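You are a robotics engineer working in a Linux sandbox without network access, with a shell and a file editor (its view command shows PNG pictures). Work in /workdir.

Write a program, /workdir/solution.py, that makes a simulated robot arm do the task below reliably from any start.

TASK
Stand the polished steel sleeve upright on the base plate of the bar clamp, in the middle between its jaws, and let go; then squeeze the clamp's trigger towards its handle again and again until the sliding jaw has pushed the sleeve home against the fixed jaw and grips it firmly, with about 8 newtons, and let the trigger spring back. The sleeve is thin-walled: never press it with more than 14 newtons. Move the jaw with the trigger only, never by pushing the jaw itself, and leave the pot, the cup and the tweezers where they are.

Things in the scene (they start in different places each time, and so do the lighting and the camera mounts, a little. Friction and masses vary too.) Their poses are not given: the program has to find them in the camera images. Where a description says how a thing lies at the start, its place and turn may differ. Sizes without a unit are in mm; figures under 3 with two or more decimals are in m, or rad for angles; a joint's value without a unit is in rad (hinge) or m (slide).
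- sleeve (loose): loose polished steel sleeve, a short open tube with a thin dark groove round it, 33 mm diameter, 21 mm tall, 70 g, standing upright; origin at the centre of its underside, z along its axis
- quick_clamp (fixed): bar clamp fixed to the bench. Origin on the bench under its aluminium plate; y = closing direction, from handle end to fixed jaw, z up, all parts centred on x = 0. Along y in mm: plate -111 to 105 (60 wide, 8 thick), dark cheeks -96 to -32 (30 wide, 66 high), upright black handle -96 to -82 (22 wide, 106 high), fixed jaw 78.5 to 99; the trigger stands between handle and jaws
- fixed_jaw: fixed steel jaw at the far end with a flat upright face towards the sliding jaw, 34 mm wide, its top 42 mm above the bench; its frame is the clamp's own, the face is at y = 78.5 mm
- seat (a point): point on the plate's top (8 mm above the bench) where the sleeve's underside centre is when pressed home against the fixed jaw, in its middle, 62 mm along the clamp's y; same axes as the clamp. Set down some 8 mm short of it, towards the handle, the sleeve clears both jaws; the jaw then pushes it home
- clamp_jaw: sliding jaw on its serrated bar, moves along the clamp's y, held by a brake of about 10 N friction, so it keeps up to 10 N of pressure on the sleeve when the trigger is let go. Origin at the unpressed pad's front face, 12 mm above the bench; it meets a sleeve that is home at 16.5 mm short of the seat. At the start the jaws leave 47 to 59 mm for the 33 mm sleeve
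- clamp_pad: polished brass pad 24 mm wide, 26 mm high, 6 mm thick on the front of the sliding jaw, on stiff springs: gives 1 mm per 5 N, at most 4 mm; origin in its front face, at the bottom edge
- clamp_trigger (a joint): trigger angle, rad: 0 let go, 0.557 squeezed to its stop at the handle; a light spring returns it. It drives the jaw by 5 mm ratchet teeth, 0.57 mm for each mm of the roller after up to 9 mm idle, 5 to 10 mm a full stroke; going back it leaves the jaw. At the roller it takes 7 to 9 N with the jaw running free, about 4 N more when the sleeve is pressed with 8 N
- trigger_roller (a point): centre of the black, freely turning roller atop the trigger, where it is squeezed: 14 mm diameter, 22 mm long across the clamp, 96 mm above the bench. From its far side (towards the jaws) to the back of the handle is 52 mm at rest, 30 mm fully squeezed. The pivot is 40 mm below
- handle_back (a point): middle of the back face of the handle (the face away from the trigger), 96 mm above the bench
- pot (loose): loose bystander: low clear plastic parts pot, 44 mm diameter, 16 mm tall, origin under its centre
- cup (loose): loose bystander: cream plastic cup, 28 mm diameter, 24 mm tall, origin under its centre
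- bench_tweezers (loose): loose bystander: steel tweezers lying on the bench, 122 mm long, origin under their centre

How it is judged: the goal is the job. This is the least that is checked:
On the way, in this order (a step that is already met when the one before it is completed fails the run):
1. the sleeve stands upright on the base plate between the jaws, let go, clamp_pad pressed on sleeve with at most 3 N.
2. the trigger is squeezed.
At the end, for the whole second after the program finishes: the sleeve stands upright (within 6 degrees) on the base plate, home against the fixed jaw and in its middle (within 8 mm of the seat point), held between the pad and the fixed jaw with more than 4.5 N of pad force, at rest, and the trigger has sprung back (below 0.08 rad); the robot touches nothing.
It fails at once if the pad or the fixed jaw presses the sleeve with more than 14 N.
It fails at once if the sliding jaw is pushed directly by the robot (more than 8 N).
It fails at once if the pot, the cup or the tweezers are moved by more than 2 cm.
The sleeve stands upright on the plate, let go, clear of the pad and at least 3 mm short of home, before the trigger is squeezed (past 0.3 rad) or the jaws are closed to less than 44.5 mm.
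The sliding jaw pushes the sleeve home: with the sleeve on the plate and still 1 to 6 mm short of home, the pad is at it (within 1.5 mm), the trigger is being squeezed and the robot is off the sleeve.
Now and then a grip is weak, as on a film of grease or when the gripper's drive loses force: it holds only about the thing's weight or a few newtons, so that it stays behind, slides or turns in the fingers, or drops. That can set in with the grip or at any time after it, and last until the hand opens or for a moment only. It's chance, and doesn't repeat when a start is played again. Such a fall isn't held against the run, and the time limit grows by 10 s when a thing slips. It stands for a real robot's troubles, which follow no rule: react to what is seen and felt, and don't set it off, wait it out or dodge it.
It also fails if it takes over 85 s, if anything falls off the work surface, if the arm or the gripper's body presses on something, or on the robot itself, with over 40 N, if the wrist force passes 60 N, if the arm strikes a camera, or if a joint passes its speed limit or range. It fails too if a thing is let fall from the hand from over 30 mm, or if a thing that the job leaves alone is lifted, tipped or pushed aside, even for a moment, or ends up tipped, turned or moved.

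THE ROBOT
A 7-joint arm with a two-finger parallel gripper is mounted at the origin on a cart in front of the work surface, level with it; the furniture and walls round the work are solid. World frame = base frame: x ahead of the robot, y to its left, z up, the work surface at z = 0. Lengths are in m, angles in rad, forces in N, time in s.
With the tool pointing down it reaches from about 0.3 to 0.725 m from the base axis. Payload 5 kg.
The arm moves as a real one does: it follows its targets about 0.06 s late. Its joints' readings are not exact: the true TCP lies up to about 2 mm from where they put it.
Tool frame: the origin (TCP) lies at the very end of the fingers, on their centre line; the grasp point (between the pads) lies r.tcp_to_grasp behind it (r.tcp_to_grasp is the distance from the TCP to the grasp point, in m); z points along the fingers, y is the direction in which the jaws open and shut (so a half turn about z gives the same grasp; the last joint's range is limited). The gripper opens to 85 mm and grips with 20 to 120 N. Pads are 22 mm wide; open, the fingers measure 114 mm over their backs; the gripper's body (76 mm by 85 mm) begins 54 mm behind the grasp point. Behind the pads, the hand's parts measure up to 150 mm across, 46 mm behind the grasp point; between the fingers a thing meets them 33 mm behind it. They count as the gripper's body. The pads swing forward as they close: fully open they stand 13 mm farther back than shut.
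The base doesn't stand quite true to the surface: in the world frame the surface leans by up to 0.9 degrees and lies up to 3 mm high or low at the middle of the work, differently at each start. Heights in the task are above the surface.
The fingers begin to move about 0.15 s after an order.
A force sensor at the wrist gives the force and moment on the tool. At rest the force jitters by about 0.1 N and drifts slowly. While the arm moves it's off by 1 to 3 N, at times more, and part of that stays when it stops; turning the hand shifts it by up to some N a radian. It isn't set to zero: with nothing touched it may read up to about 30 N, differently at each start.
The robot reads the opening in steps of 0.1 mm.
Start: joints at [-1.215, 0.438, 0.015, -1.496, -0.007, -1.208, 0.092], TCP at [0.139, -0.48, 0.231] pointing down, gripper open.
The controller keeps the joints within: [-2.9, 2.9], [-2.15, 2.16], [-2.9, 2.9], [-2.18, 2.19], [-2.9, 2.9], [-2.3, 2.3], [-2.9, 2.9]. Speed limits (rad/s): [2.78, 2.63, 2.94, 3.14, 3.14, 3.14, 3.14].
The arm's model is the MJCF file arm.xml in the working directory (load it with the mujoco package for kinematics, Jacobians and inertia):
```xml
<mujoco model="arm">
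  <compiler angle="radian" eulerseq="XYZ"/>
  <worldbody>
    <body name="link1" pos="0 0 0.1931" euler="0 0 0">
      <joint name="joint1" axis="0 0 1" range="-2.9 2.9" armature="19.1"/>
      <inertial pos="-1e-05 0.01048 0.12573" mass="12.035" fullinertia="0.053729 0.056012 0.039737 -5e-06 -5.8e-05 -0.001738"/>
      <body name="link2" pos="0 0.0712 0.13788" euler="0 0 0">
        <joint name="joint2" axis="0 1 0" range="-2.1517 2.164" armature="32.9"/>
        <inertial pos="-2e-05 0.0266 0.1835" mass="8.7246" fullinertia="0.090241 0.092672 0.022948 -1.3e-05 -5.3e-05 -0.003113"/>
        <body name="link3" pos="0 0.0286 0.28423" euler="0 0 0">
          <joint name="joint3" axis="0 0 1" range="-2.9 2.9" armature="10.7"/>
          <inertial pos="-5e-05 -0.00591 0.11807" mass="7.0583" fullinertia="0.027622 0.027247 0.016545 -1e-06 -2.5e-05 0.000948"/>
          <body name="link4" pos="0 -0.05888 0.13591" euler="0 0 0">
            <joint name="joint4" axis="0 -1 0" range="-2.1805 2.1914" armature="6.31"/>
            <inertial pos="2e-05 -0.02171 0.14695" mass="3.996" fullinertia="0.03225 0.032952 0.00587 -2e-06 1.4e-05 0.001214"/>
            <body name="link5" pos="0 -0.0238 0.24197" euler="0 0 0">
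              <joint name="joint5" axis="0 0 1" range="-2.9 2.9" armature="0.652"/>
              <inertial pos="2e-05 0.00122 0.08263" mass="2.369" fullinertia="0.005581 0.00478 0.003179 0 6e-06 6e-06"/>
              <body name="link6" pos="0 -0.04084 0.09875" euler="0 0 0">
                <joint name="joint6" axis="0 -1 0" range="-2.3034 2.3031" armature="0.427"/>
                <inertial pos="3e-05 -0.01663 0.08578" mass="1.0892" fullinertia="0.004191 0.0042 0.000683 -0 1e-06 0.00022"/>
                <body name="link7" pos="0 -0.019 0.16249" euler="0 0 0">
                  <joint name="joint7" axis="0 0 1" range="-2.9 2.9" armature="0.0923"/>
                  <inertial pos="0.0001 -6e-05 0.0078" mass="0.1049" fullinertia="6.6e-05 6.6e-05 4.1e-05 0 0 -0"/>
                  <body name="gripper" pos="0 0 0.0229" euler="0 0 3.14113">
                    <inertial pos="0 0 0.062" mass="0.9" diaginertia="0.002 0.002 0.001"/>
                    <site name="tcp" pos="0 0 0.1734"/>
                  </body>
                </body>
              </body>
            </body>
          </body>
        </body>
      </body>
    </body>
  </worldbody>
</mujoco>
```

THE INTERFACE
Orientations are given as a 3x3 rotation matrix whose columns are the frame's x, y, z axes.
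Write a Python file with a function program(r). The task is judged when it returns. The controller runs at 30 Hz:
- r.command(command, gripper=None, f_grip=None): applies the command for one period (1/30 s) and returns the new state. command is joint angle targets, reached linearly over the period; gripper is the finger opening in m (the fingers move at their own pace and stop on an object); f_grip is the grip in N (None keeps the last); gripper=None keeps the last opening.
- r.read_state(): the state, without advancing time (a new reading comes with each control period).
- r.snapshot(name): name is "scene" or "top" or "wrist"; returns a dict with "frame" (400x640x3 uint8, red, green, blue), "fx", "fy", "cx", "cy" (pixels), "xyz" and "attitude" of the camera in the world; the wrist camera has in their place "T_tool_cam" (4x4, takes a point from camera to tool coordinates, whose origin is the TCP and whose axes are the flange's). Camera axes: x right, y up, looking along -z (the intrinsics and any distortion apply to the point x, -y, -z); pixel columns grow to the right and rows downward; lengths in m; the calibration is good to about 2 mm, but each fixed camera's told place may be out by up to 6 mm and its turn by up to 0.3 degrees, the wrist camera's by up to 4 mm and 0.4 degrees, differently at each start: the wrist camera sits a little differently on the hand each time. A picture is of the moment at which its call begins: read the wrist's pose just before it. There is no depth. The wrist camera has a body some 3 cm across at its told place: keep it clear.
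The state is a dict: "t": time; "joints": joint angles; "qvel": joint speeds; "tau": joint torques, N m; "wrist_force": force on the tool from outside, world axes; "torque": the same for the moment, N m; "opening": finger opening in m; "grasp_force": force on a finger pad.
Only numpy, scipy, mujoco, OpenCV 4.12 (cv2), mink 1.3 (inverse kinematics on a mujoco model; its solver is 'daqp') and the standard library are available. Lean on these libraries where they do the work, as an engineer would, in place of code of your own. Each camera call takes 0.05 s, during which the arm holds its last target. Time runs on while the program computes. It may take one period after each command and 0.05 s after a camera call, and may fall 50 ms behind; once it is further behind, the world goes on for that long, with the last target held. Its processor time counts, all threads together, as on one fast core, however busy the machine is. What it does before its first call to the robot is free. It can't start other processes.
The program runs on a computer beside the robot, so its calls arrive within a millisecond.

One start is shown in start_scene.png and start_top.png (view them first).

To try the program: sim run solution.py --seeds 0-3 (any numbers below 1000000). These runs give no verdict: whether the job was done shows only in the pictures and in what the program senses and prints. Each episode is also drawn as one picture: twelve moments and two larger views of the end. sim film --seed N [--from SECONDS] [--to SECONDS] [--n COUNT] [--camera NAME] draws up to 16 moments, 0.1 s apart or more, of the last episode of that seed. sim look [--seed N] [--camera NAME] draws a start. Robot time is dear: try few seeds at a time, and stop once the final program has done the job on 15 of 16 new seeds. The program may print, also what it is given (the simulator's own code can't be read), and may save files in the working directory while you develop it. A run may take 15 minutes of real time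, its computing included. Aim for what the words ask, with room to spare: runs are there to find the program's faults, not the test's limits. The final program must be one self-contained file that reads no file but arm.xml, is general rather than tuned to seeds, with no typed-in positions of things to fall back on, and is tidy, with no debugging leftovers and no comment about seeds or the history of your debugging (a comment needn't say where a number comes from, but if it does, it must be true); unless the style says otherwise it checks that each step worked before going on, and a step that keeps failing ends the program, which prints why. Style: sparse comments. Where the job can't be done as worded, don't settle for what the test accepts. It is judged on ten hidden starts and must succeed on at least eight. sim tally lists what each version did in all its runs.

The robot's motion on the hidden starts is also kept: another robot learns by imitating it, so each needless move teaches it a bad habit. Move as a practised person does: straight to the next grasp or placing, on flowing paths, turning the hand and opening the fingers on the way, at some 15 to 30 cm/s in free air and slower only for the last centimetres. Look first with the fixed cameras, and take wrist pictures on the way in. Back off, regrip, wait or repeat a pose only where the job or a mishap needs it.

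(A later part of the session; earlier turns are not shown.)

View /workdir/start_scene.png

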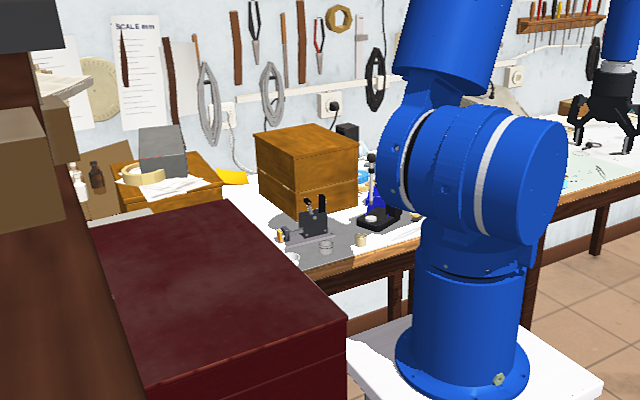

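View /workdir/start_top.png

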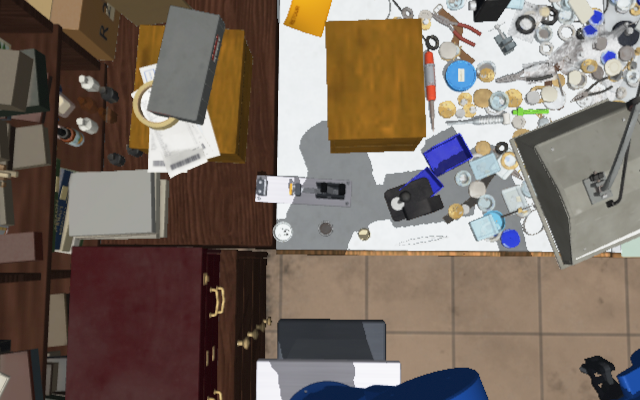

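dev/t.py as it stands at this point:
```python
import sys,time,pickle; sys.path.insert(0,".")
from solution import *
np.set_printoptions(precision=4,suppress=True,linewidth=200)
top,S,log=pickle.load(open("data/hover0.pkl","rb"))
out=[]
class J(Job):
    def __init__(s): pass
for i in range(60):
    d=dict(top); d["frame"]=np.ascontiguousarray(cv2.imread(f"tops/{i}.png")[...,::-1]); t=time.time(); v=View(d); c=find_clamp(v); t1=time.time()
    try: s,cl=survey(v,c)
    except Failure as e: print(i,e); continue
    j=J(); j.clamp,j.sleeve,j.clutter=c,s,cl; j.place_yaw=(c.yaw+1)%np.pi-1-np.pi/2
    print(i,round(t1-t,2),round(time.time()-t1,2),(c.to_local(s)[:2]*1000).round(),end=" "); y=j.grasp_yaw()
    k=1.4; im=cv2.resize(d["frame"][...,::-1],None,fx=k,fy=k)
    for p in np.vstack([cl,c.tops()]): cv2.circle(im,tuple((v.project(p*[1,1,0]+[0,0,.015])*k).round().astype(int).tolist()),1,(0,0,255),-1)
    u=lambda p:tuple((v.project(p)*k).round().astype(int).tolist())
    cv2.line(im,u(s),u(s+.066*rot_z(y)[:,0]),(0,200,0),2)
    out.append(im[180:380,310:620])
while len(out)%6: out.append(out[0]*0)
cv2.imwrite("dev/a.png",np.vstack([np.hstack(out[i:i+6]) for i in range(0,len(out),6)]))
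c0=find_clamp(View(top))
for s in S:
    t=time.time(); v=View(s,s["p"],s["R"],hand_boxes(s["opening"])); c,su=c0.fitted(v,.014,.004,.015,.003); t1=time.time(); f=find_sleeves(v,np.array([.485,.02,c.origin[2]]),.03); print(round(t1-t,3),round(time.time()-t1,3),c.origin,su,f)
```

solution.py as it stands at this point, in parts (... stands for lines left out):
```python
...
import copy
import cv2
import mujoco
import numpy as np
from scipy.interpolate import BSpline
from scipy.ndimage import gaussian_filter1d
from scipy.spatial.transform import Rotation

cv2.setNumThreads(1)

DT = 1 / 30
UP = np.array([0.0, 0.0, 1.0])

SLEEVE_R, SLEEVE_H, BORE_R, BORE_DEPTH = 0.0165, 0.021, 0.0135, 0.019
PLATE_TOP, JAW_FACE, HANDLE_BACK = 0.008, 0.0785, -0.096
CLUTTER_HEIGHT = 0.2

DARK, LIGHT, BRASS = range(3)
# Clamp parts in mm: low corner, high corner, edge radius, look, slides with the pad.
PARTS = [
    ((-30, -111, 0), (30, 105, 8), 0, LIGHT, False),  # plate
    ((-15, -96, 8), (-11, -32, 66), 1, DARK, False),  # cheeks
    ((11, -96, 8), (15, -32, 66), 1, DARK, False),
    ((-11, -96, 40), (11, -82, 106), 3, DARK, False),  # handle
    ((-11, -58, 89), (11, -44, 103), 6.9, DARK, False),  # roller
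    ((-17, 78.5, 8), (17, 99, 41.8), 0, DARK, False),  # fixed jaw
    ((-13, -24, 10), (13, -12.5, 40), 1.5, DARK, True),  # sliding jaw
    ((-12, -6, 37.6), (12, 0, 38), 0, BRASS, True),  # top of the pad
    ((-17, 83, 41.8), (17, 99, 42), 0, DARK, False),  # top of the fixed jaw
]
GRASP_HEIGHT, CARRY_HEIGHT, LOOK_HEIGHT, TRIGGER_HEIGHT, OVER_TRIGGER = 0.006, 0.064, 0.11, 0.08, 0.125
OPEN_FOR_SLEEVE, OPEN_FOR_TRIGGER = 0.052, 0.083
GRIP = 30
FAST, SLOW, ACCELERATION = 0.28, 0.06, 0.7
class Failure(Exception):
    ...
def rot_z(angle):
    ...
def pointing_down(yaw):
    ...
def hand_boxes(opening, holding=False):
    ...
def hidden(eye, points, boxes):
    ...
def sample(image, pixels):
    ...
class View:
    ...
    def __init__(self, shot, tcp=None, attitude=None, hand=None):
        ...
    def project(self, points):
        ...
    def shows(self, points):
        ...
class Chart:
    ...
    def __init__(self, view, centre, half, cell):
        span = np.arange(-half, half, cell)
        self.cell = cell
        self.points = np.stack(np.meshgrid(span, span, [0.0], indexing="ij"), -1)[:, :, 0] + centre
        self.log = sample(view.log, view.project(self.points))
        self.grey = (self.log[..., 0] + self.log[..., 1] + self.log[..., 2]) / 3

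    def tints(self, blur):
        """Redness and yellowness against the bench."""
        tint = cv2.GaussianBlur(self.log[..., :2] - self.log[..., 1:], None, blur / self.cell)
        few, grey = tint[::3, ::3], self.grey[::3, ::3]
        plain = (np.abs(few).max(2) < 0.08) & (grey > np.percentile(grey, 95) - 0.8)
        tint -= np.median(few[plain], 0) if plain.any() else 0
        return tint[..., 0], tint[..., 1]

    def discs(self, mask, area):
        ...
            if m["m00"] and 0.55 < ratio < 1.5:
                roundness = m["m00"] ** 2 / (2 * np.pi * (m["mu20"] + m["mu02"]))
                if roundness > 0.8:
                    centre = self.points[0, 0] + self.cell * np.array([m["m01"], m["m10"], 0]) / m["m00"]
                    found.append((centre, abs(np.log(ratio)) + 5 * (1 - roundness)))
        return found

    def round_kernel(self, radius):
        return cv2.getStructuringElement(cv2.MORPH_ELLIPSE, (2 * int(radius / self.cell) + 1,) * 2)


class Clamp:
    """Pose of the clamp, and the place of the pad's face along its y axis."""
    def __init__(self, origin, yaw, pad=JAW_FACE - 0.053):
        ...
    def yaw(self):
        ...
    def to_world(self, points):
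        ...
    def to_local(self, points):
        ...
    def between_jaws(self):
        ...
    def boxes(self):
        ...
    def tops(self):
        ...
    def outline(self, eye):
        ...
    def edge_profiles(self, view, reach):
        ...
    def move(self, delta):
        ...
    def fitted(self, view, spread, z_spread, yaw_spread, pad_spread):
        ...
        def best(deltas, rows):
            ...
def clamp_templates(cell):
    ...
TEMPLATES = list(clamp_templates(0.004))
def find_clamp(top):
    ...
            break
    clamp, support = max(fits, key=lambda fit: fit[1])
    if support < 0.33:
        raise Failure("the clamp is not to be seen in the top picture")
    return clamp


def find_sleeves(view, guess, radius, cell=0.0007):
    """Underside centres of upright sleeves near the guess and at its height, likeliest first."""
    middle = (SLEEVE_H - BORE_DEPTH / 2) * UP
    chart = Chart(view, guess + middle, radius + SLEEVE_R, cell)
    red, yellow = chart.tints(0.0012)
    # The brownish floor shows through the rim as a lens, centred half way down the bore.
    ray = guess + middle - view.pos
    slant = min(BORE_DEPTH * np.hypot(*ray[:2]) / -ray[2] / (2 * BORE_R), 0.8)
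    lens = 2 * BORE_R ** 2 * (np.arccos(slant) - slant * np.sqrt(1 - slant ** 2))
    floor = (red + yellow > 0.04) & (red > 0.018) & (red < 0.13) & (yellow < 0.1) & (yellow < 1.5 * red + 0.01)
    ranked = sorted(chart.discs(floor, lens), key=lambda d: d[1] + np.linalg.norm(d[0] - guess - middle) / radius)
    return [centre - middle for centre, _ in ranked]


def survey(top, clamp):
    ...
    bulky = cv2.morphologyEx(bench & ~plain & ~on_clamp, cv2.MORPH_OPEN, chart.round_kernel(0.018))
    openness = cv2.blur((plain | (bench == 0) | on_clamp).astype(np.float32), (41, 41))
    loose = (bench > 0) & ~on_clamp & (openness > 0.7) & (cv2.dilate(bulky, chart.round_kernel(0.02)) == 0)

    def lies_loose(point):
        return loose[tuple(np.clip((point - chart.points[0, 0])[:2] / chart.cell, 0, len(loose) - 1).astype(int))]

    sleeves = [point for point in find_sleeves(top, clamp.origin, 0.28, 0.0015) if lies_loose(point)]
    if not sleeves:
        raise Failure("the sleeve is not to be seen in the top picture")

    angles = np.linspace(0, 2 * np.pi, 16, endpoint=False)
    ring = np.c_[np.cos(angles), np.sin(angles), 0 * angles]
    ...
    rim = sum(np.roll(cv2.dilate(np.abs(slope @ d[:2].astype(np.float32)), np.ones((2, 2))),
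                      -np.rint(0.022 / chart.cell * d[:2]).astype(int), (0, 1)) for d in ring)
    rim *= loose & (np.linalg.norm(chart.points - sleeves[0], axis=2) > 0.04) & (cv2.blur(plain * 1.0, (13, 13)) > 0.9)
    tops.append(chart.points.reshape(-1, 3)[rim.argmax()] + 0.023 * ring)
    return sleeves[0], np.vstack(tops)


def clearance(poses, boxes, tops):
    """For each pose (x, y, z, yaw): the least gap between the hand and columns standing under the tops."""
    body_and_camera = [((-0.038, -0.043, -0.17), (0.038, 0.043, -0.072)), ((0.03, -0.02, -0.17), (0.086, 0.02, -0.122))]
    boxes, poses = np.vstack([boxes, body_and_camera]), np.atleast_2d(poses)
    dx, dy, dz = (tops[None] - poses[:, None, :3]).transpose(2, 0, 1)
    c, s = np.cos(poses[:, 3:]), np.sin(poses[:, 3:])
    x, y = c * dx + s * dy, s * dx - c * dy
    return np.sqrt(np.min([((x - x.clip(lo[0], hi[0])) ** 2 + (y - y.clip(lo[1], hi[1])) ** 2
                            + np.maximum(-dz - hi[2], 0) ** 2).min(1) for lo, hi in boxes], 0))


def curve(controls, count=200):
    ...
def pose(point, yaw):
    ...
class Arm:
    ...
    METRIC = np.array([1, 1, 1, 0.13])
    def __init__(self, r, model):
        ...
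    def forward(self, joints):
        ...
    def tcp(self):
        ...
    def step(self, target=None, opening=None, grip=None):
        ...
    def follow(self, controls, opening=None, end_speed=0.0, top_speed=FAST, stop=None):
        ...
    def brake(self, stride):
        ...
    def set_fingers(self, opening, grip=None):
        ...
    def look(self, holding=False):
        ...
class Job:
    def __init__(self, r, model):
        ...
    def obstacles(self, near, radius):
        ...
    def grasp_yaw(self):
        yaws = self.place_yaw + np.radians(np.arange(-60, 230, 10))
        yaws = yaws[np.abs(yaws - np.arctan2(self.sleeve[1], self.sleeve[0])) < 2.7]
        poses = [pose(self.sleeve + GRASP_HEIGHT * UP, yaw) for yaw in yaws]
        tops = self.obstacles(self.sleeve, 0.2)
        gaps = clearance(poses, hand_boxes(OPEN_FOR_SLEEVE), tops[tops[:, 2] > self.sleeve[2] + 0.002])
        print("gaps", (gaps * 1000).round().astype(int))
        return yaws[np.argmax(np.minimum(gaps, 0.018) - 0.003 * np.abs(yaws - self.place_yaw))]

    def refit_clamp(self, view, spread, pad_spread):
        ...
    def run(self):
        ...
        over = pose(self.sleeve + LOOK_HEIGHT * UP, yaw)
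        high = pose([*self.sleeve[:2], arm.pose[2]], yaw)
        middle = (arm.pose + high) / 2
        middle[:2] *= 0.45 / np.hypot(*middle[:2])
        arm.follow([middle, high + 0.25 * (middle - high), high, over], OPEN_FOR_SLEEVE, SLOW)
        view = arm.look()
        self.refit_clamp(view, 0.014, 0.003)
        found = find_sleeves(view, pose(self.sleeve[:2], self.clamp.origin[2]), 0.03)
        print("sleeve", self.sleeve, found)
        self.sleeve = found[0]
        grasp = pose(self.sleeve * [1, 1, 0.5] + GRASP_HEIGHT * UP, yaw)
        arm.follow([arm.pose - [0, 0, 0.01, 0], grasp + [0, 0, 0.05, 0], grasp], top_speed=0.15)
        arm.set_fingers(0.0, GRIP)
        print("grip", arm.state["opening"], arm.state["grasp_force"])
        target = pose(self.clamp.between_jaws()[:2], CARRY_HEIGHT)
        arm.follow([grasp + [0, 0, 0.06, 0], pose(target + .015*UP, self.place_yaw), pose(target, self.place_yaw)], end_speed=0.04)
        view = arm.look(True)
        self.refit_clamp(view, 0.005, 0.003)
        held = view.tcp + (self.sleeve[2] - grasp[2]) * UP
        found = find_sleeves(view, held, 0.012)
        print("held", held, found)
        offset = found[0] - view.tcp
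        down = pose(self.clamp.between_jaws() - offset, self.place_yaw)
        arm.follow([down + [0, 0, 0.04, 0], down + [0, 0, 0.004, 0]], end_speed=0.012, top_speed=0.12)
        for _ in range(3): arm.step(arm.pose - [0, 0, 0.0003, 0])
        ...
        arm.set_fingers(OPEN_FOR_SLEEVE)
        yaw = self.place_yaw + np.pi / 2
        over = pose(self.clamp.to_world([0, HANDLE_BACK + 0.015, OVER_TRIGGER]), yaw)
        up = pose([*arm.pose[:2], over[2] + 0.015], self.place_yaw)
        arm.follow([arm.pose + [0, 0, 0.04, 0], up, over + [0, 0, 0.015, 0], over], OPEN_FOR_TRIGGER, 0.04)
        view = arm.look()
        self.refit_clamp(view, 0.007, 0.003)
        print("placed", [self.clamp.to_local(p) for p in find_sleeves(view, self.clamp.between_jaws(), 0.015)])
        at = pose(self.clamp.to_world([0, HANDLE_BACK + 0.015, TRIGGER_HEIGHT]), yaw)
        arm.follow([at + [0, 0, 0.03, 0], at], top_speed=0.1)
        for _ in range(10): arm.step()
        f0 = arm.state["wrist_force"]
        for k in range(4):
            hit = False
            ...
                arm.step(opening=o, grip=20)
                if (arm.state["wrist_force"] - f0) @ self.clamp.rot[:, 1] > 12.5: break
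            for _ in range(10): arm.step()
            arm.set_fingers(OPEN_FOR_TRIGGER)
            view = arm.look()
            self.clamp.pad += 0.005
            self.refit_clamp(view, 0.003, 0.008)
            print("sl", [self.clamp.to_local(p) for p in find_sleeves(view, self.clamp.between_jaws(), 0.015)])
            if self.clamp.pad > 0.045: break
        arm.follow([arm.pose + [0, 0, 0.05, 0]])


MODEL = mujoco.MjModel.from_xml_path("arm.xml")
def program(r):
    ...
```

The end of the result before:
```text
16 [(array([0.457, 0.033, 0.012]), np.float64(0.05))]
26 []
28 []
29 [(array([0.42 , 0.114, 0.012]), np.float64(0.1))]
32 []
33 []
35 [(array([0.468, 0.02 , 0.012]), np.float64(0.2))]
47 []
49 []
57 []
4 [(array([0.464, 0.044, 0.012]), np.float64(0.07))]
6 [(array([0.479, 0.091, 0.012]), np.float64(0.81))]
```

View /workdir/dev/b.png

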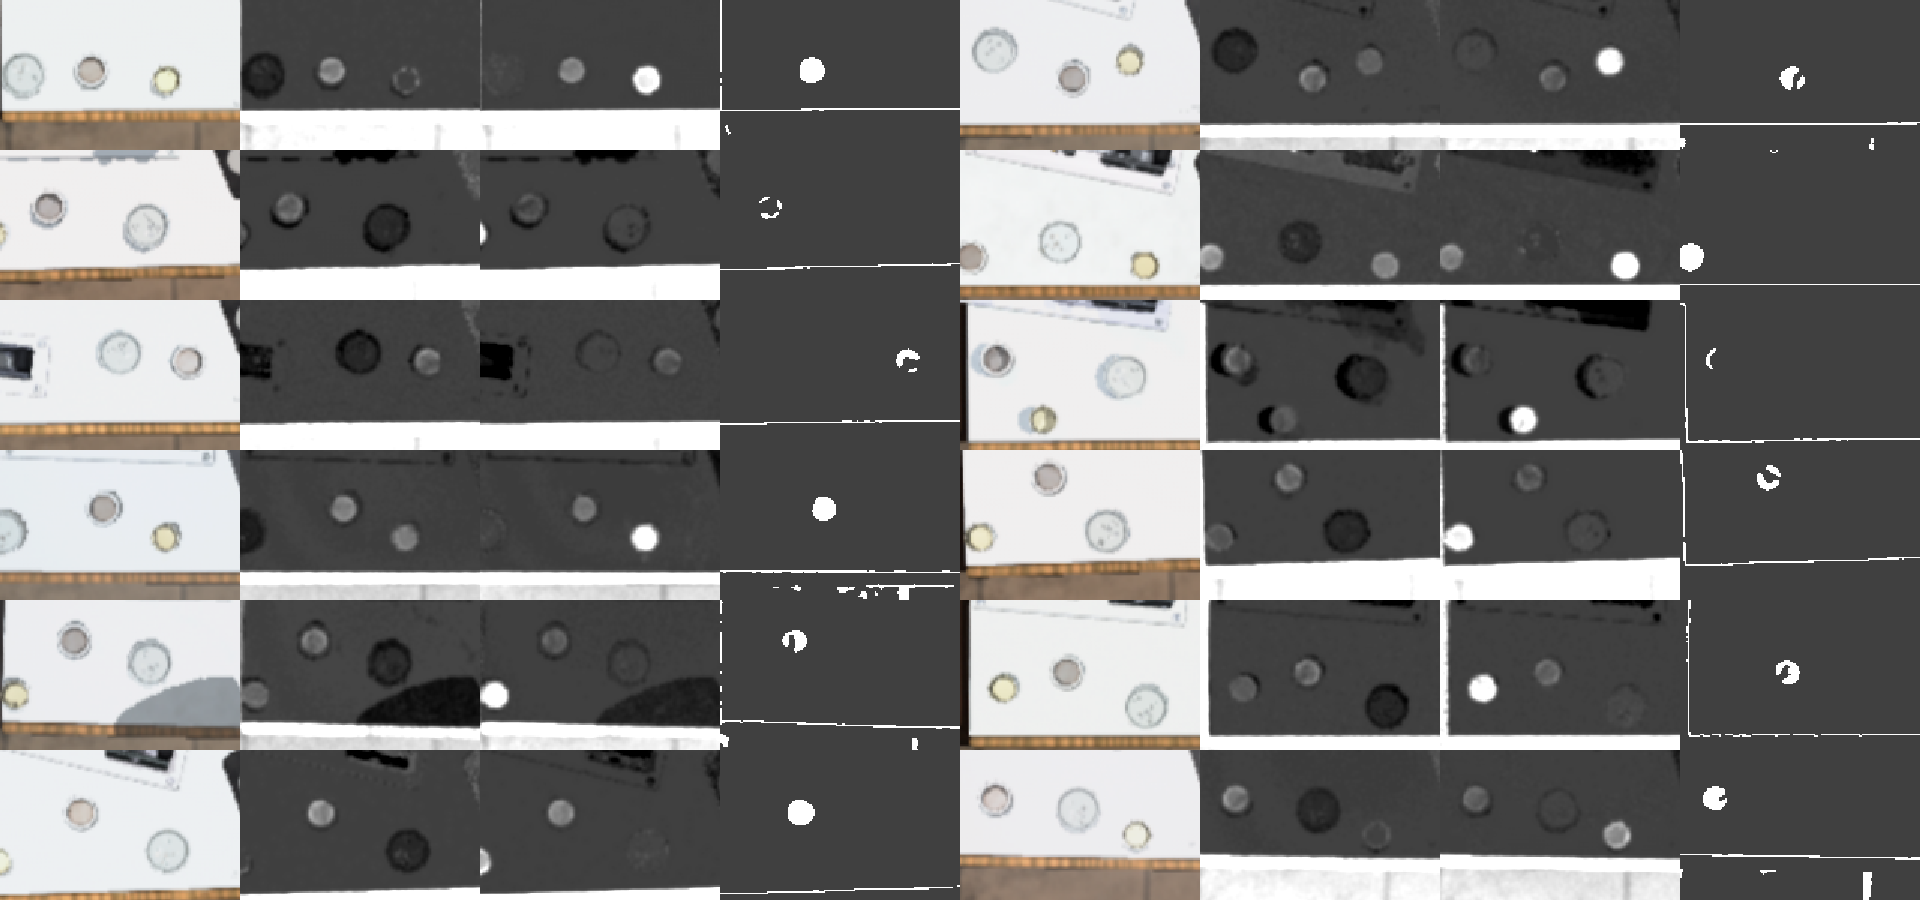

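```bash
cd /workdir; python - <<'E'
s=open("solution.py").read()
a=s.index("    def tints(self"); b=s.index("    def round_kernel")
s=s[:a]+'''    def tints(self, blur=0.001):
        """Redness and yellowness."""
        return cv2.split(cv2.GaussianBlur(self.log[..., :2] - self.log[..., 1:], None, blur / self.cell))

    def steps(self, field, outline, normals, gap=0.002):
        """For an outline centred on each cell: the field inside less the field outside, point by point."""
        def shifted(offset):
            return np.roll(field, -np.rint(offset[:2] / self.cell).astype(int), (0, 1))
        return np.array([shifted(p - gap * n) - shifted(p + gap * n) for p, n in zip(outline, normals)])

    def peak(self, score):
        score = cv2.GaussianBlur(score.astype(np.float32), None, 0.8)
        return self.points.reshape(-1, 3)[score.argmax()], float(score.max())

'''+s[b:]
a=s.index("def find_sleeves"); b=s.index("def clearance")
s=s[:a]+'''def sleeve_scores(view, chart):
    """How like the sleeve's brownish floor, seen through its rim as a lens, the picture is at each cell."""
    ray = chart.points[len(chart.points) // 2, len(chart.points) // 2] - view.pos
    shift = BORE_DEPTH / 2 * ray * [1, 1, 0] / -ray[2]
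    normals = RING[BORE_R * np.abs(RING @ shift) >= min(shift @ shift, 0.7 * BORE_R * np.linalg.norm(shift))]
    outline = BORE_R * normals - np.sign(normals @ shift)[:, None] * shift
    red, yellow = chart.tints()
    warmer = chart.steps(red + 0.5 * yellow, outline, normals)
    core = int(0.01 / chart.cell)
    red, yellow = (cv2.blur(tint, (core, core)) for tint in (red, yellow))
    yellower = np.median(chart.steps(yellow - 0.5 * red, 0.01 * RING[::4], RING[::4], 0.01), 0)
    return np.tanh(warmer / 0.03).mean(0) - np.clip((yellower - 0.04) / 0.04, 0, 1) - np.clip((red - 0.12) / 0.05, 0, 1)


def find_sleeve(view, guess, radius):
    """Underside centre of the upright sleeve near the guess and at its height, or None."""
    middle = (SLEEVE_H - BORE_DEPTH / 2) * UP
    chart = Chart(view, guess + middle, radius + 0.021, max(0.0007, radius / 80))
    near = np.linalg.norm(chart.points - guess - middle, axis=2) < radius
    centre, score = chart.peak(sleeve_scores(view, chart) * near)
    print("sleeve score", round(score, 2))
    return centre - middle if score > 0.45 else None


def survey(top, clamp):
    """The sleeve, and points on top of everything round it that the hand must keep clear of."""
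    chart = Chart(top, clamp.origin + 0.012 * UP, 0.3, 0.002)
    red, yellow = chart.tints()
    local = clamp.to_local(chart.points)
    on_clamp = (np.abs(local[..., 0]) < 0.04) & (np.abs(local[..., 1]) < 0.125)
    bright = chart.grey > np.percentile(chart.grey, 90) - 0.1
    tinted = np.hypot(red - np.median(red[bright]), yellow - np.median(yellow[bright])) > 0.07
    plain = ~tinted & (chart.grey > np.median(chart.grey[bright]) - 0.85)
    _, labels, stats, _ = cv2.connectedComponentsWithStats((plain & ~on_clamp).astype(np.uint8))
    free = (labels == 1 + stats[1:, cv2.CC_STAT_AREA].argmax()).astype(np.uint8)
    bench = cv2.fillConvexPoly(np.zeros_like(free), cv2.convexHull(cv2.findNonZero(free)), 1)
    bulky = cv2.morphologyEx(bench & ~plain & ~on_clamp, cv2.MORPH_OPEN, chart.round_kernel(0.018))
    openness = cv2.blur((plain | (bench == 0) | on_clamp).astype(np.float32), (51, 51))
    loose = (bench > 0) & ~on_clamp & (openness > 0.75) & (cv2.dilate(bulky, chart.round_kernel(0.02)) == 0)

    sleeve, score = chart.peak(sleeve_scores(top, chart) * loose)
    sc=sleeve_scores(top, chart) * loose
    if score < 0.45:
        raise Failure("the sleeve is not to be seen in the top picture")
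    loose &= np.linalg.norm(chart.points - sleeve, axis=2) > 0.035
    print(round(score,2),round(chart.peak(sc*loose)[1],2),end=" ")
    cup, _ = chart.peak(np.tanh(chart.steps(yellow, 0.014 * RING, RING, 0.003) / 0.06).mean(0) * loose)
    loose &= np.linalg.norm(chart.points - cup, axis=2) > 0.035
    pot, _ = chart.peak(np.tanh(np.abs(chart.steps(chart.grey, 0.023 * RING, RING, 0.0015)) / 0.05).mean(0) * loose)
    outlines = cv2.findContours(bulky, cv2.RETR_LIST, cv2.CHAIN_APPROX_NONE)[0]
    tops = [chart.points[c[::4, 0, 1], c[::4, 0, 0]] * [1, 1, 0] + CLUTTER_HEIGHT * UP for c in outlines]
    tops += [cup * [1, 1, 0] + 0.014 * RING[::2] + 0.024 * UP, pot * [1, 1, 0] + 0.022 * RING[::2] + 0.016 * UP]
    return sleeve * [1, 1, 0], np.vstack(tops)


'''+s[b:]
s=s.replace("UP = np.array([0.0, 0.0, 1.0])\n","UP = np.array([0.0, 0.0, 1.0])\nRING = np.array([[np.cos(a), np.sin(a), 0] for a in np.arange(24) * np.pi / 12])\n")
s=s.replace("find_sleeves(view, pose","find_sleeve(view, pose").replace("found = find_sleeves","found = find_sleeve").replace("found[0]","found")
s=s.replace("[self.clamp.to_local(p) for p in find_sleeves(view, self.clamp.between_jaws(), 0.015)]","[self.clamp.to_local(p) for p in [find_sleeve(view, self.clamp.between_jaws(), 0.015)] if p is not None]")
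s=s.replace('''        print("gaps", (gaps * 1000).round().astype(int))\n''','''        print("gap", round(1000 * gaps[np.argmax(np.minimum(gaps, 0.018) - 0.003 * np.abs(yaws - self.place_yaw))]))\n''')
open("solution.py","w").write(s)
E
sed -i 's/find_sleeves/find_sleeve/' dev/t.py; OMP_NUM_THREADS=1 python dev/t.py
```

View /workdir/dev/a.png

```text
0.84 0.24 0 0.69 0.67 [-75. -39.] gap 20
0.82 0.18 1 0.77 0.45 [-119.   33.] gap 36
0.88 0.21 2 0.66 0.38 [-86. -70.] gap 14
0.8 0.22 3 0.58 0.39 [-81. -54.] gap 21
0.85 0.21 4 0.56 0.36 [-75. -22.] gap 21
0.82 0.22 5 0.56 0.34 [ -82. -181.] gap 33
0.77 0.37 6 0.56 0.36 [-107.    1.] gap 27
0.78 0.2 7 0.57 0.36 [  68. -144.] gap 18
0.77 0.25 8 0.6 0.44 [-84. -79.] gap 17
0.86 0.21 9 0.94 0.33 [-81.  22.] gap 13
0.85 0.28 10 1.07 0.37 [-124.    4.] gap 41
0.81 0.25 11 0.59 0.34 [-90. -55.] gap 22
0.79 0.22 12 0.53 0.34 [-102.  -30.] gap 18
0.81 0.31 13 0.57 0.37 [-109.    0.] gap 28
0.86 0.22 14 0.64 0.37 [  51. -175.] gap 18
0.79 0.45 15 0.57 0.4 [-134.   68.] gap 27
16 the sleeve is not to be seen in the top picture
0.91 0.31 17 0.55 0.33 [-101.  -51.] gap 17
0.87 0.22 18 0.55 0.35 [-77.   0.] gap 18
0.82 0.23 19 0.61 0.43 [-88. -41.] gap 19
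0.84 0.27 20 0.67 0.37 [-113.   90.] gap 31
0.72 0.21 21 0.62 0.43 [  54. -149.] gap 21
0.89 0.19 22 1.0 0.4 [-95.  18.] gap 22
0.83 0.22 23 0.7 0.41 [-107. -152.] gap 43
0.74 0.44 24 0.65 0.47 [-100.  -36.] gap 20
0.75 0.29 25 0.65 0.4 [-84. -22.] gap 18
0.73 0.32 26 0.85 0.47 [-104.  -69.] gap 20
0.84 0.26 27 0.7 0.4 [ -58. -146.] gap 19
0.67 0.29 28 0.61 0.34 [-82.  21.] gap 19
29 the sleeve is not to be seen in the top picture
0.81 0.24 30 0.73 0.4 [-132.    8.] gap 18
0.86 0.26 31 0.8 0.42 [-95. -39.] gap 26
0.66 0.52 32 0.83 0.35 [  19. -247.] gap 40
0.66 0.32 33 1.23 0.49 [-82.  55.] gap 17
0.85 0.26 34 1.05 0.46 [-88. -49.] gap 20
35 the sleeve is not to be seen in the top picture
0.88 0.17 36 0.88 0.38 [ -86. -141.] gap 15
0.8 0.2 37 0.68 0.47 [-113.   31.] gap 36
0.8 0.25 38 0.78 0.41 [-122. -118.] gap 38
0.87 0.23 39 0.81 0.47 [ -13. -157.] gap 18
0.83 0.28 40 0.75 0.44 [-95.  19.] gap 22
0.82 0.29 41 0.62 0.37 [-140.   64.] gap 51
0.7 0.27 42 0.82 0.78 [101. -49.] gap 17
0.91 0.21 43 0.67 0.53 [-111.  -83.] gap 27
0.87 0.22 44 0.94 0.43 [ -81. -181.] gap 21
0.84 0.27 45 0.75 0.44 [ -84. -146.] gap 17
0.86 0.22 46 0.7 0.4 [-101.  -46.] gap 17
0.72 0.24 47 0.7 0.41 [-86.   9.] gap 18
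0.89 0.24 48 0.81 0.38 [  64. -149.] gap 18
49 the sleeve is not to be seen in the top picture
0.82 0.16 50 0.72 0.5 [-99.  61.] gap 21
0.9 0.15 51 0.74 0.5 [-79. -14.] gap 18
0.77 0.2 52 0.61 0.43 [-123.   18.] gap 45
0.81 0.23 53 0.87 0.56 [  64. -212.] gap 44
0.75 0.31 54 0.74 0.35 [104. -57.] gap 18
0.82 0.19 55 0.57 0.49 [-86. -13.] gap 18
0.86 0.23 56 0.74 0.43 [-121.   26.] gap 43
0.72 0.18 57 1.17 0.65 [-89.   3.] gap 19
0.79 0.26 58 0.78 0.56 [-116.  -74.] gap 32
0.76 0.23 59 0.75 0.48 [-118.  -22.] gap 27
sleeve score 0.96
0.032 0.028 [0.5633 0.0551 0.0031] 0.46863468634686345 [0.4844 0.0222 0.0031]
sleeve score 0.96
0.038 0.03 [0.563  0.0554 0.0029] 0.46255506607929514 [0.4837 0.0222 0.0029]
sleeve score 0.95
0.035 0.028 [0.5624 0.0557 0.0017] 0.4502923976608187 [0.4837 0.0229 0.0017]
sleeve score 0.96
0.034 0.03 [0.5622 0.0551 0.0032] 0.5568627450980392 [0.4844 0.0229 0.0032]
sleeve score 0.96
0.078 0.034 [0.5618 0.0551 0.0032] 0.5102040816326531 [0.4844 0.0229 0.0032]
sleeve score 0.95
0.037 0.024 [0.5588 0.0542 0.0023] 0.43582089552238806 [0.4802 0.0208 0.0023]
```

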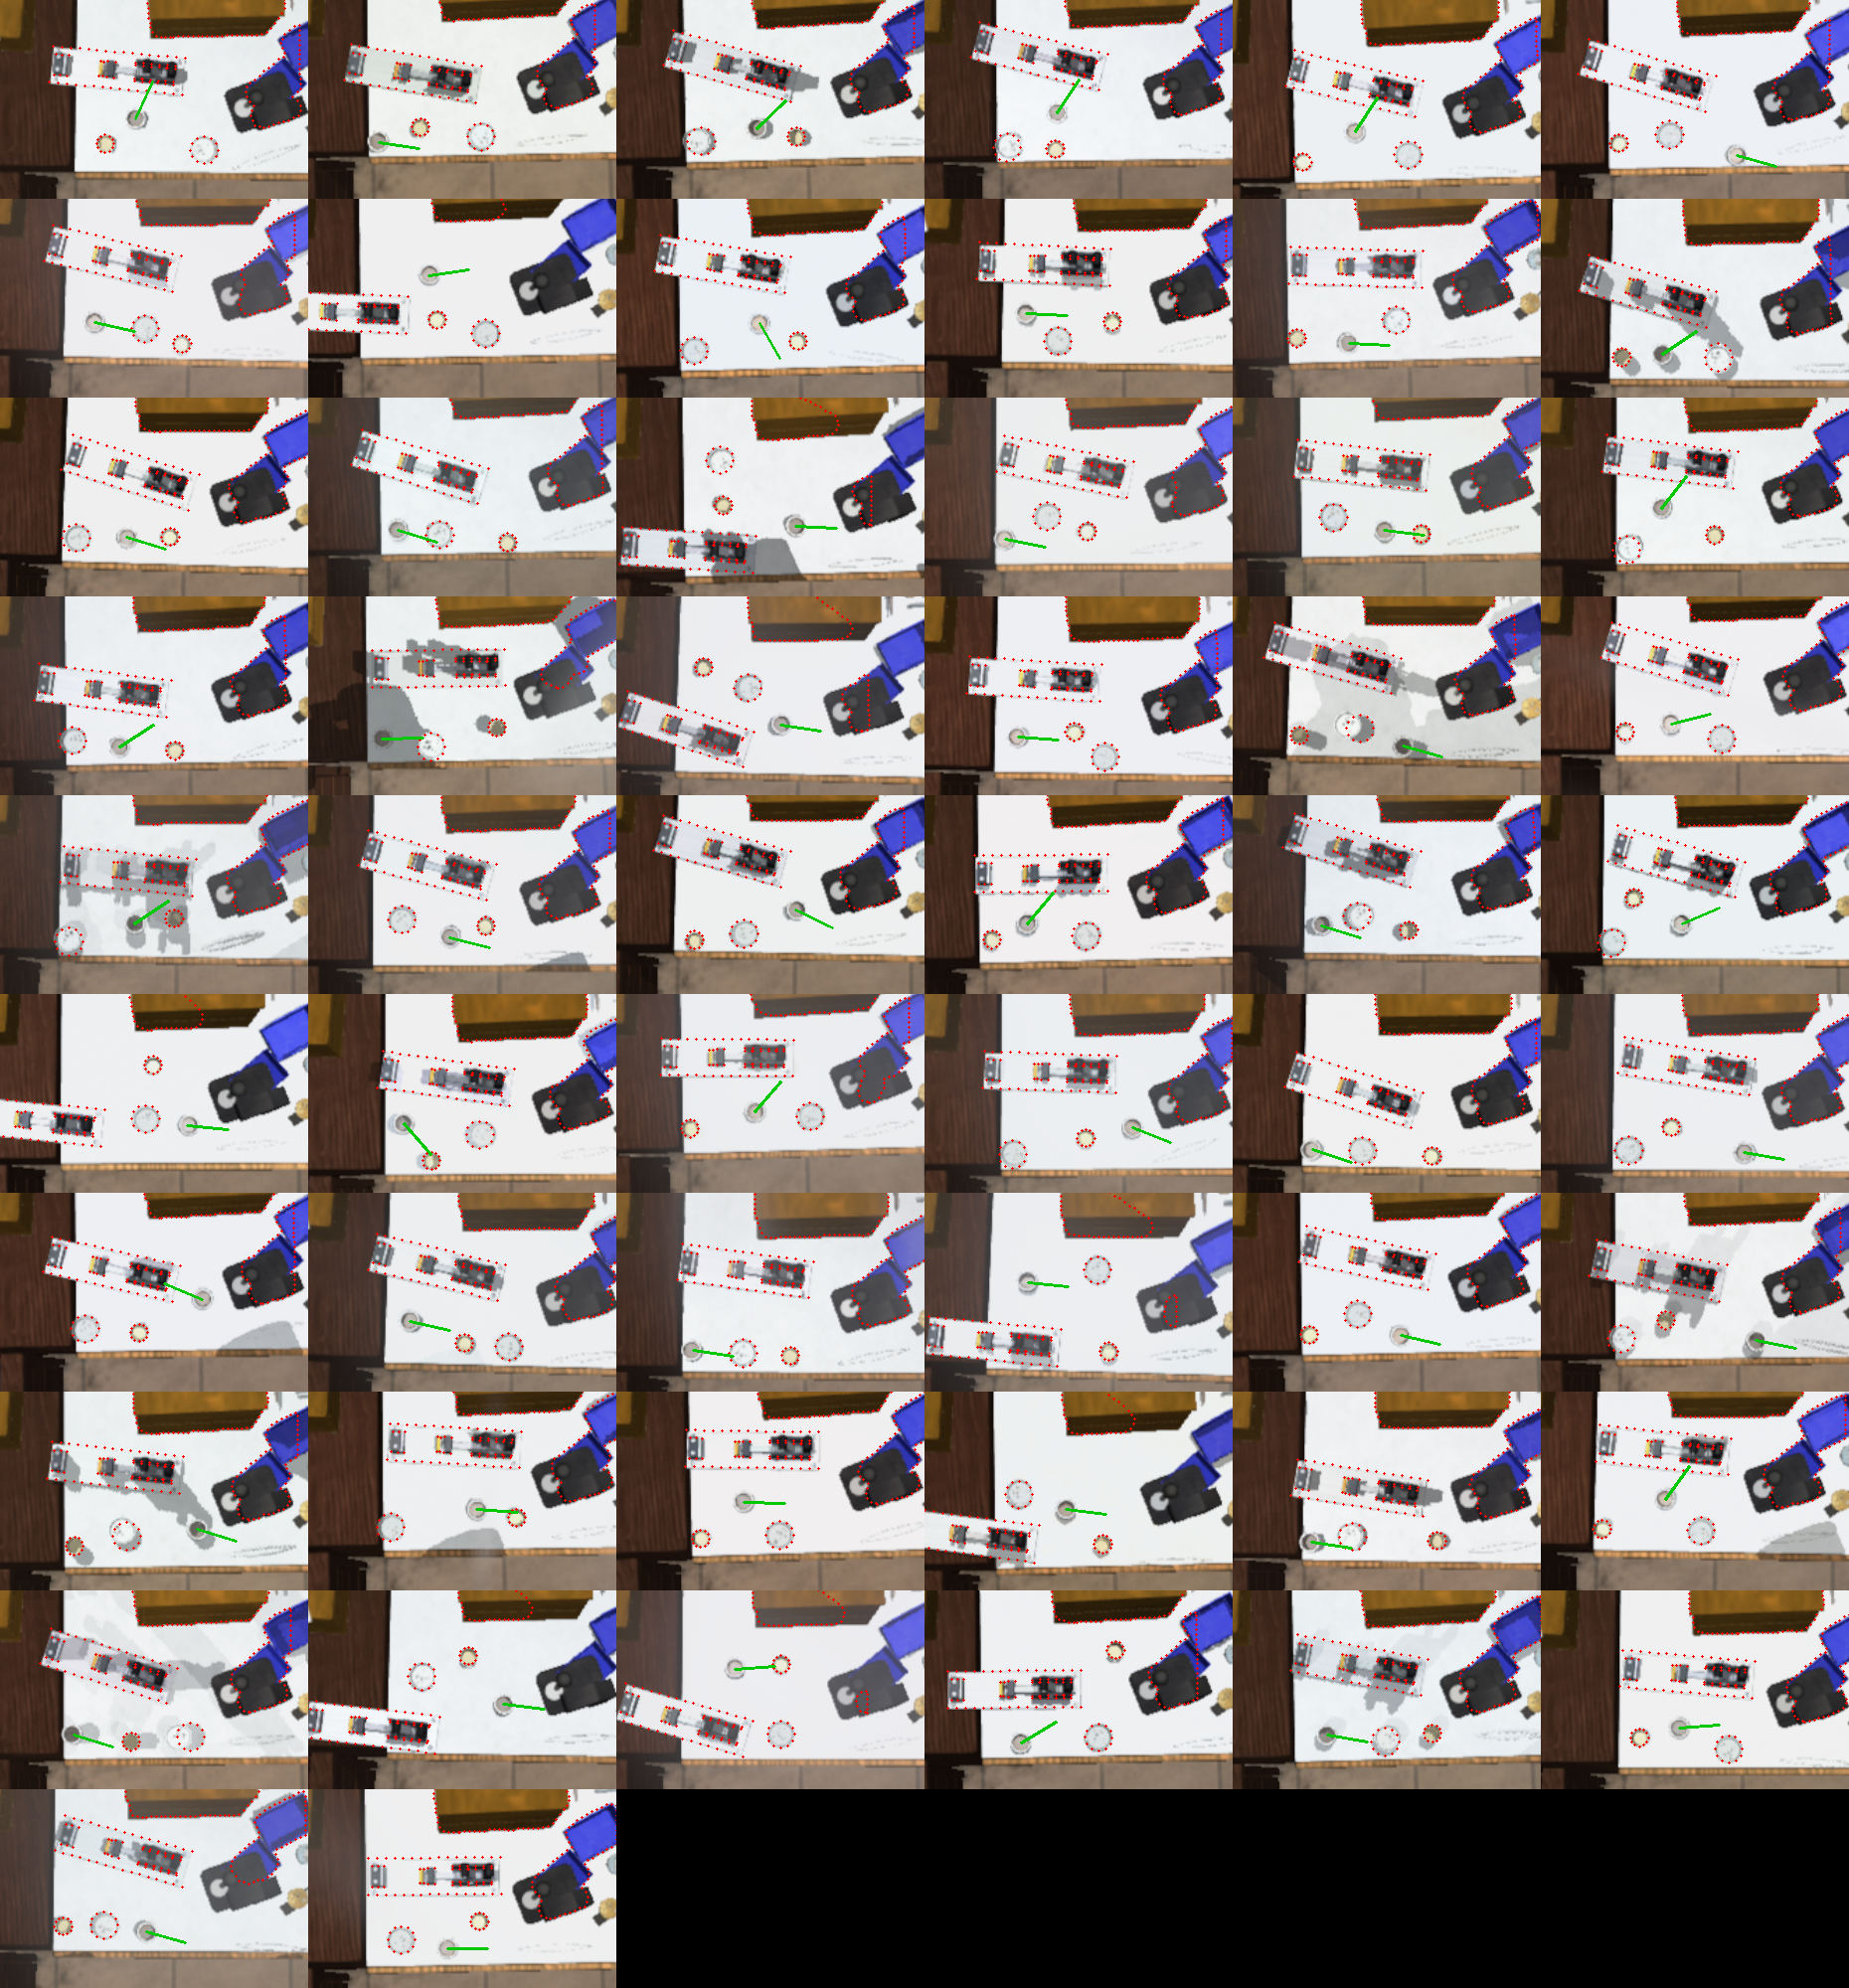

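```bash
cd /workdir; python - <<'E'
s=open("solution.py").read()
s=s.replace("Chart(top, clamp.origin + 0.012 * UP, 0.3, 0.002)","Chart(top, [0.52, 0, 0.012], 0.28, 0.002)")
s=s.replace("- 0.85)\n","- 0.78)\n")
s=s.replace("""    _, labels, stats, _ = cv2.connectedComponentsWithStats((plain & ~on_clamp).astype(np.uint8))
    free = (labels == 1 + stats[1:, cv2.CC_STAT_AREA].argmax()).astype(np.uint8)
""","""    labels = cv2.connectedComponents((plain | on_clamp).astype(np.uint8))[1]
    free = (labels == labels[on_clamp][0]).astype(np.uint8)
""")
c="""    cup, _ = chart.peak(np.tanh(chart.steps(yellow, 0.014 * RING, RING, 0.003) / 0.06).mean(0) * loose)
    loose &= np.linalg.norm(chart.points - cup, axis=2) > 0.035
"""
s=s.replace(c,"").replace("    sleeve, score = chart.peak(sleeve_scores(top",c.replace("0.06","0.1").replace("0.035","0.025")+"    sleeve, score = chart.peak(sleeve_scores(top")
open("solution.py","w").write(s)
E
OMP_NUM_THREADS=1 python dev/t.py | head -60 | awk '{print $3,$1,$2,$(NF-3),$(NF-2),$NF}' | paste - - - -
cat > dev/mk.sh <<'E'
#!/bin/bash
# solution + logging proxy
cat solution.py dev/wrap.py > dev/logged.py
E
chmod +x dev/mk.sh; cat > dev/wrap.py <<'E'

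_program = program
class _Proxy:
    def __init__(s, r): s.r=r; s.log=[]; s.shots=[]; s.tcp_to_grasp=r.tcp_to_grasp
    def read_state(s): return s.r.read_state()
    def command(s,q,g=None,f=None):
        st=s.r.command(q,g,f); s.log.append((dict(st),np.array(q),g)); return st
    def snapshot(s,n):
        st=s.r.read_state(); w=s.r.snapshot(n); s.shots.append((n,dict(st),w)); return w
def program(r):
    import pickle
    np.set_printoptions(precision=4,suppress=True,linewidth=200)
    p=_Proxy(r)
    try: _program(p)
    finally:
        k=int(p.shots[0][2]["frame"].sum()); print("log",k)
        pickle.dump((p.log,p.shots),open("data/run_%d.pkl"%k,"wb"))
E
dev/mk.sh; sim run dev/logged.py --seeds 0
```

```text
0 0.82 0.16 [-75. -40.] 20	1 0.8 0.19 [-119. 33.] 8	2 0.85 0.19 [-86. -70.] 14	3 0.79 0.16 [-81. -55.] 20
4 0.84 0.16 [-76. -22.] 22	5 0.85 0.19 -83. -180.] 33	6 0.73 0.2 [-108. 0.] 21	7 0.8 0.27 68. -144.] 18
8 0.78 0.24 [-85. -78.] 18	9 0.81 0.19 [-82. 22.] 0	10 0.81 0.26 [-123. 5.] 43	11 0.81 0.19 [-91. -55.] 22
12 0.74 0.19 [-103. -31.] 19	13 0.76 0.2 [-108. -0.] 12	14 0.84 0.18 51. -176.] 18	15 0.78 0.14 [-135. 69.] 27
16 0.8 0.16 [-119. 17.] 39	17 0.88 0.24 [-102. -51.] 18	18 0.83 0.16 [-75. 0.] 21	19 0.81 0.2 [-87. -42.] 19
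20 0.8 0.21 [-112. 90.] 31	21 0.73 0.18 54. -148.] 20	22 0.86 0.14 [-95. 19.] 0	23 0.74 0.29 [-106. -151.] 42
24 0.73 0.19 [-101. -34.] 22	25 0.67 0.19 [-84. -22.] 21	26 0.71 0.2 [-103. -69.] 19	27 0.83 0.2 -59. -146.] 20
28 0.61 0.28 [-81. 19.] 19	29 0.78 0.15 [-132. 78.] 49	30 0.77 0.21 [-131. 8.] 11	31 0.86 0.17 [-95. -38.] 26
32 0.63 0.5 20. -249.] 18	33 0.6 0.28 [-84. 56.] 18	34 0.8 0.22 [-89. -51.] 21	35 0.79 0.14 [-79. -0.] 19
36 0.83 0.16 -85. -141.] 14	37 0.72 0.16 [-114. 32.] 17	38 0.77 0.16 [-124. -118.] 36	39 0.85 0.19 -14. -157.] 19
40 0.77 0.21 [-95. 18.] 14	41 0.78 0.19 [-140. 64.] 51	42 0.7 0.27 [102. -48.] 18	43 0.9 0.18 [-112. -82.] 28
44 0.82 0.18 -81. -182.] 19	45 0.82 0.16 -85. -147.] 17	46 0.84 0.15 [-103. -46.] 18	47 0.64 0.19 [-85. 10.] 17
48 0.89 0.29 63. -150.] 18	49 0.75 0.29 [-78. 46.] 18	50 0.76 0.17 [-99. 62.] 21	51 0.87 0.23 [-79. -14.] 18
52 0.78 0.16 [-123. 19.] 13	53 0.81 0.19 64. -212.] 22	54 0.78 0.3 [104. -58.] 18	55 0.83 0.14 [-87. -13.] 13
56 0.8 0.22 [-121. 26.] 42	57 0.66 0.18 [-89. 1.] 19	58 0.76 0.29 [-117. -75.] 33	59 0.75 0.21 [-117. -22.] 27
seed 0: ran (21.06 s, 0.16 s of it while the program computed)
  peaks (forces smoothed over 0.04 s; joint_speed as a share of its limit): {'wrist_N': 39.72, 'joint_speed': 0.65}
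  printed:
    0.82 0.16 gap 20
    clamp [559.7  55.2   2.4] [ 0.5  0.  -5. ] 26.3 0.44
    sleeve score 0.96
    sleeve [0.486 0.022 0.   ] [0.4819 0.0221 0.0024]
    grip 0.031416 30.833831481554085
    clamp [561.7  55.1   1.6] [ 0.4 -0.1 -4.8] 26.7 0.48
    sleeve score 0.94
    held [0.5656 0.1072 0.0664] [0.5655 0.1071 0.0664]
    touch 2.8 -0.72
    touch 2.5 -0.11
    touch 2.2 -0.4
    touch 1.9 -0.1
    touch 1.6 -0.25
    touch 1.3 -0.21
    touch 1.0 -0.31
    touch 0.7 -0.3
    touch 0.4 -0.11
    touch 0.1 -0.14
    touch -0.2 -0.12
    touch -0.5 -0.15
    touch -0.8 -0.28
    touch -1.1 -0.32
    touch -1.4 -0.2
    touch -1.7 -0.04
    touch -2.0 0.3
    touch -2.3 1.94
    touch -2.6 11.95
    clamp [558.7  54.3   2. ] [ 0.6 -0.  -4.8] 26.6 0.49
    sleeve score 0.94
    placed [array([0.0018, 0.0531, 0.008 ])]
    clamp [558.5  54.1   2.1] [ 0.4  0.1 -4.9] 35.5 0.43
    sleeve score 0.5
    sl [array([0.0006, 0.0546, 0.008 ])]
    clamp [558.5  54.1   2.2] [ 0.4  0.3 -4.9] 45.6 0.42
    sleeve score 0.4
    sl []
    log 85673890
seed 0 drawn, picture: /workdir/pics/film_4_0.png
1 run
```

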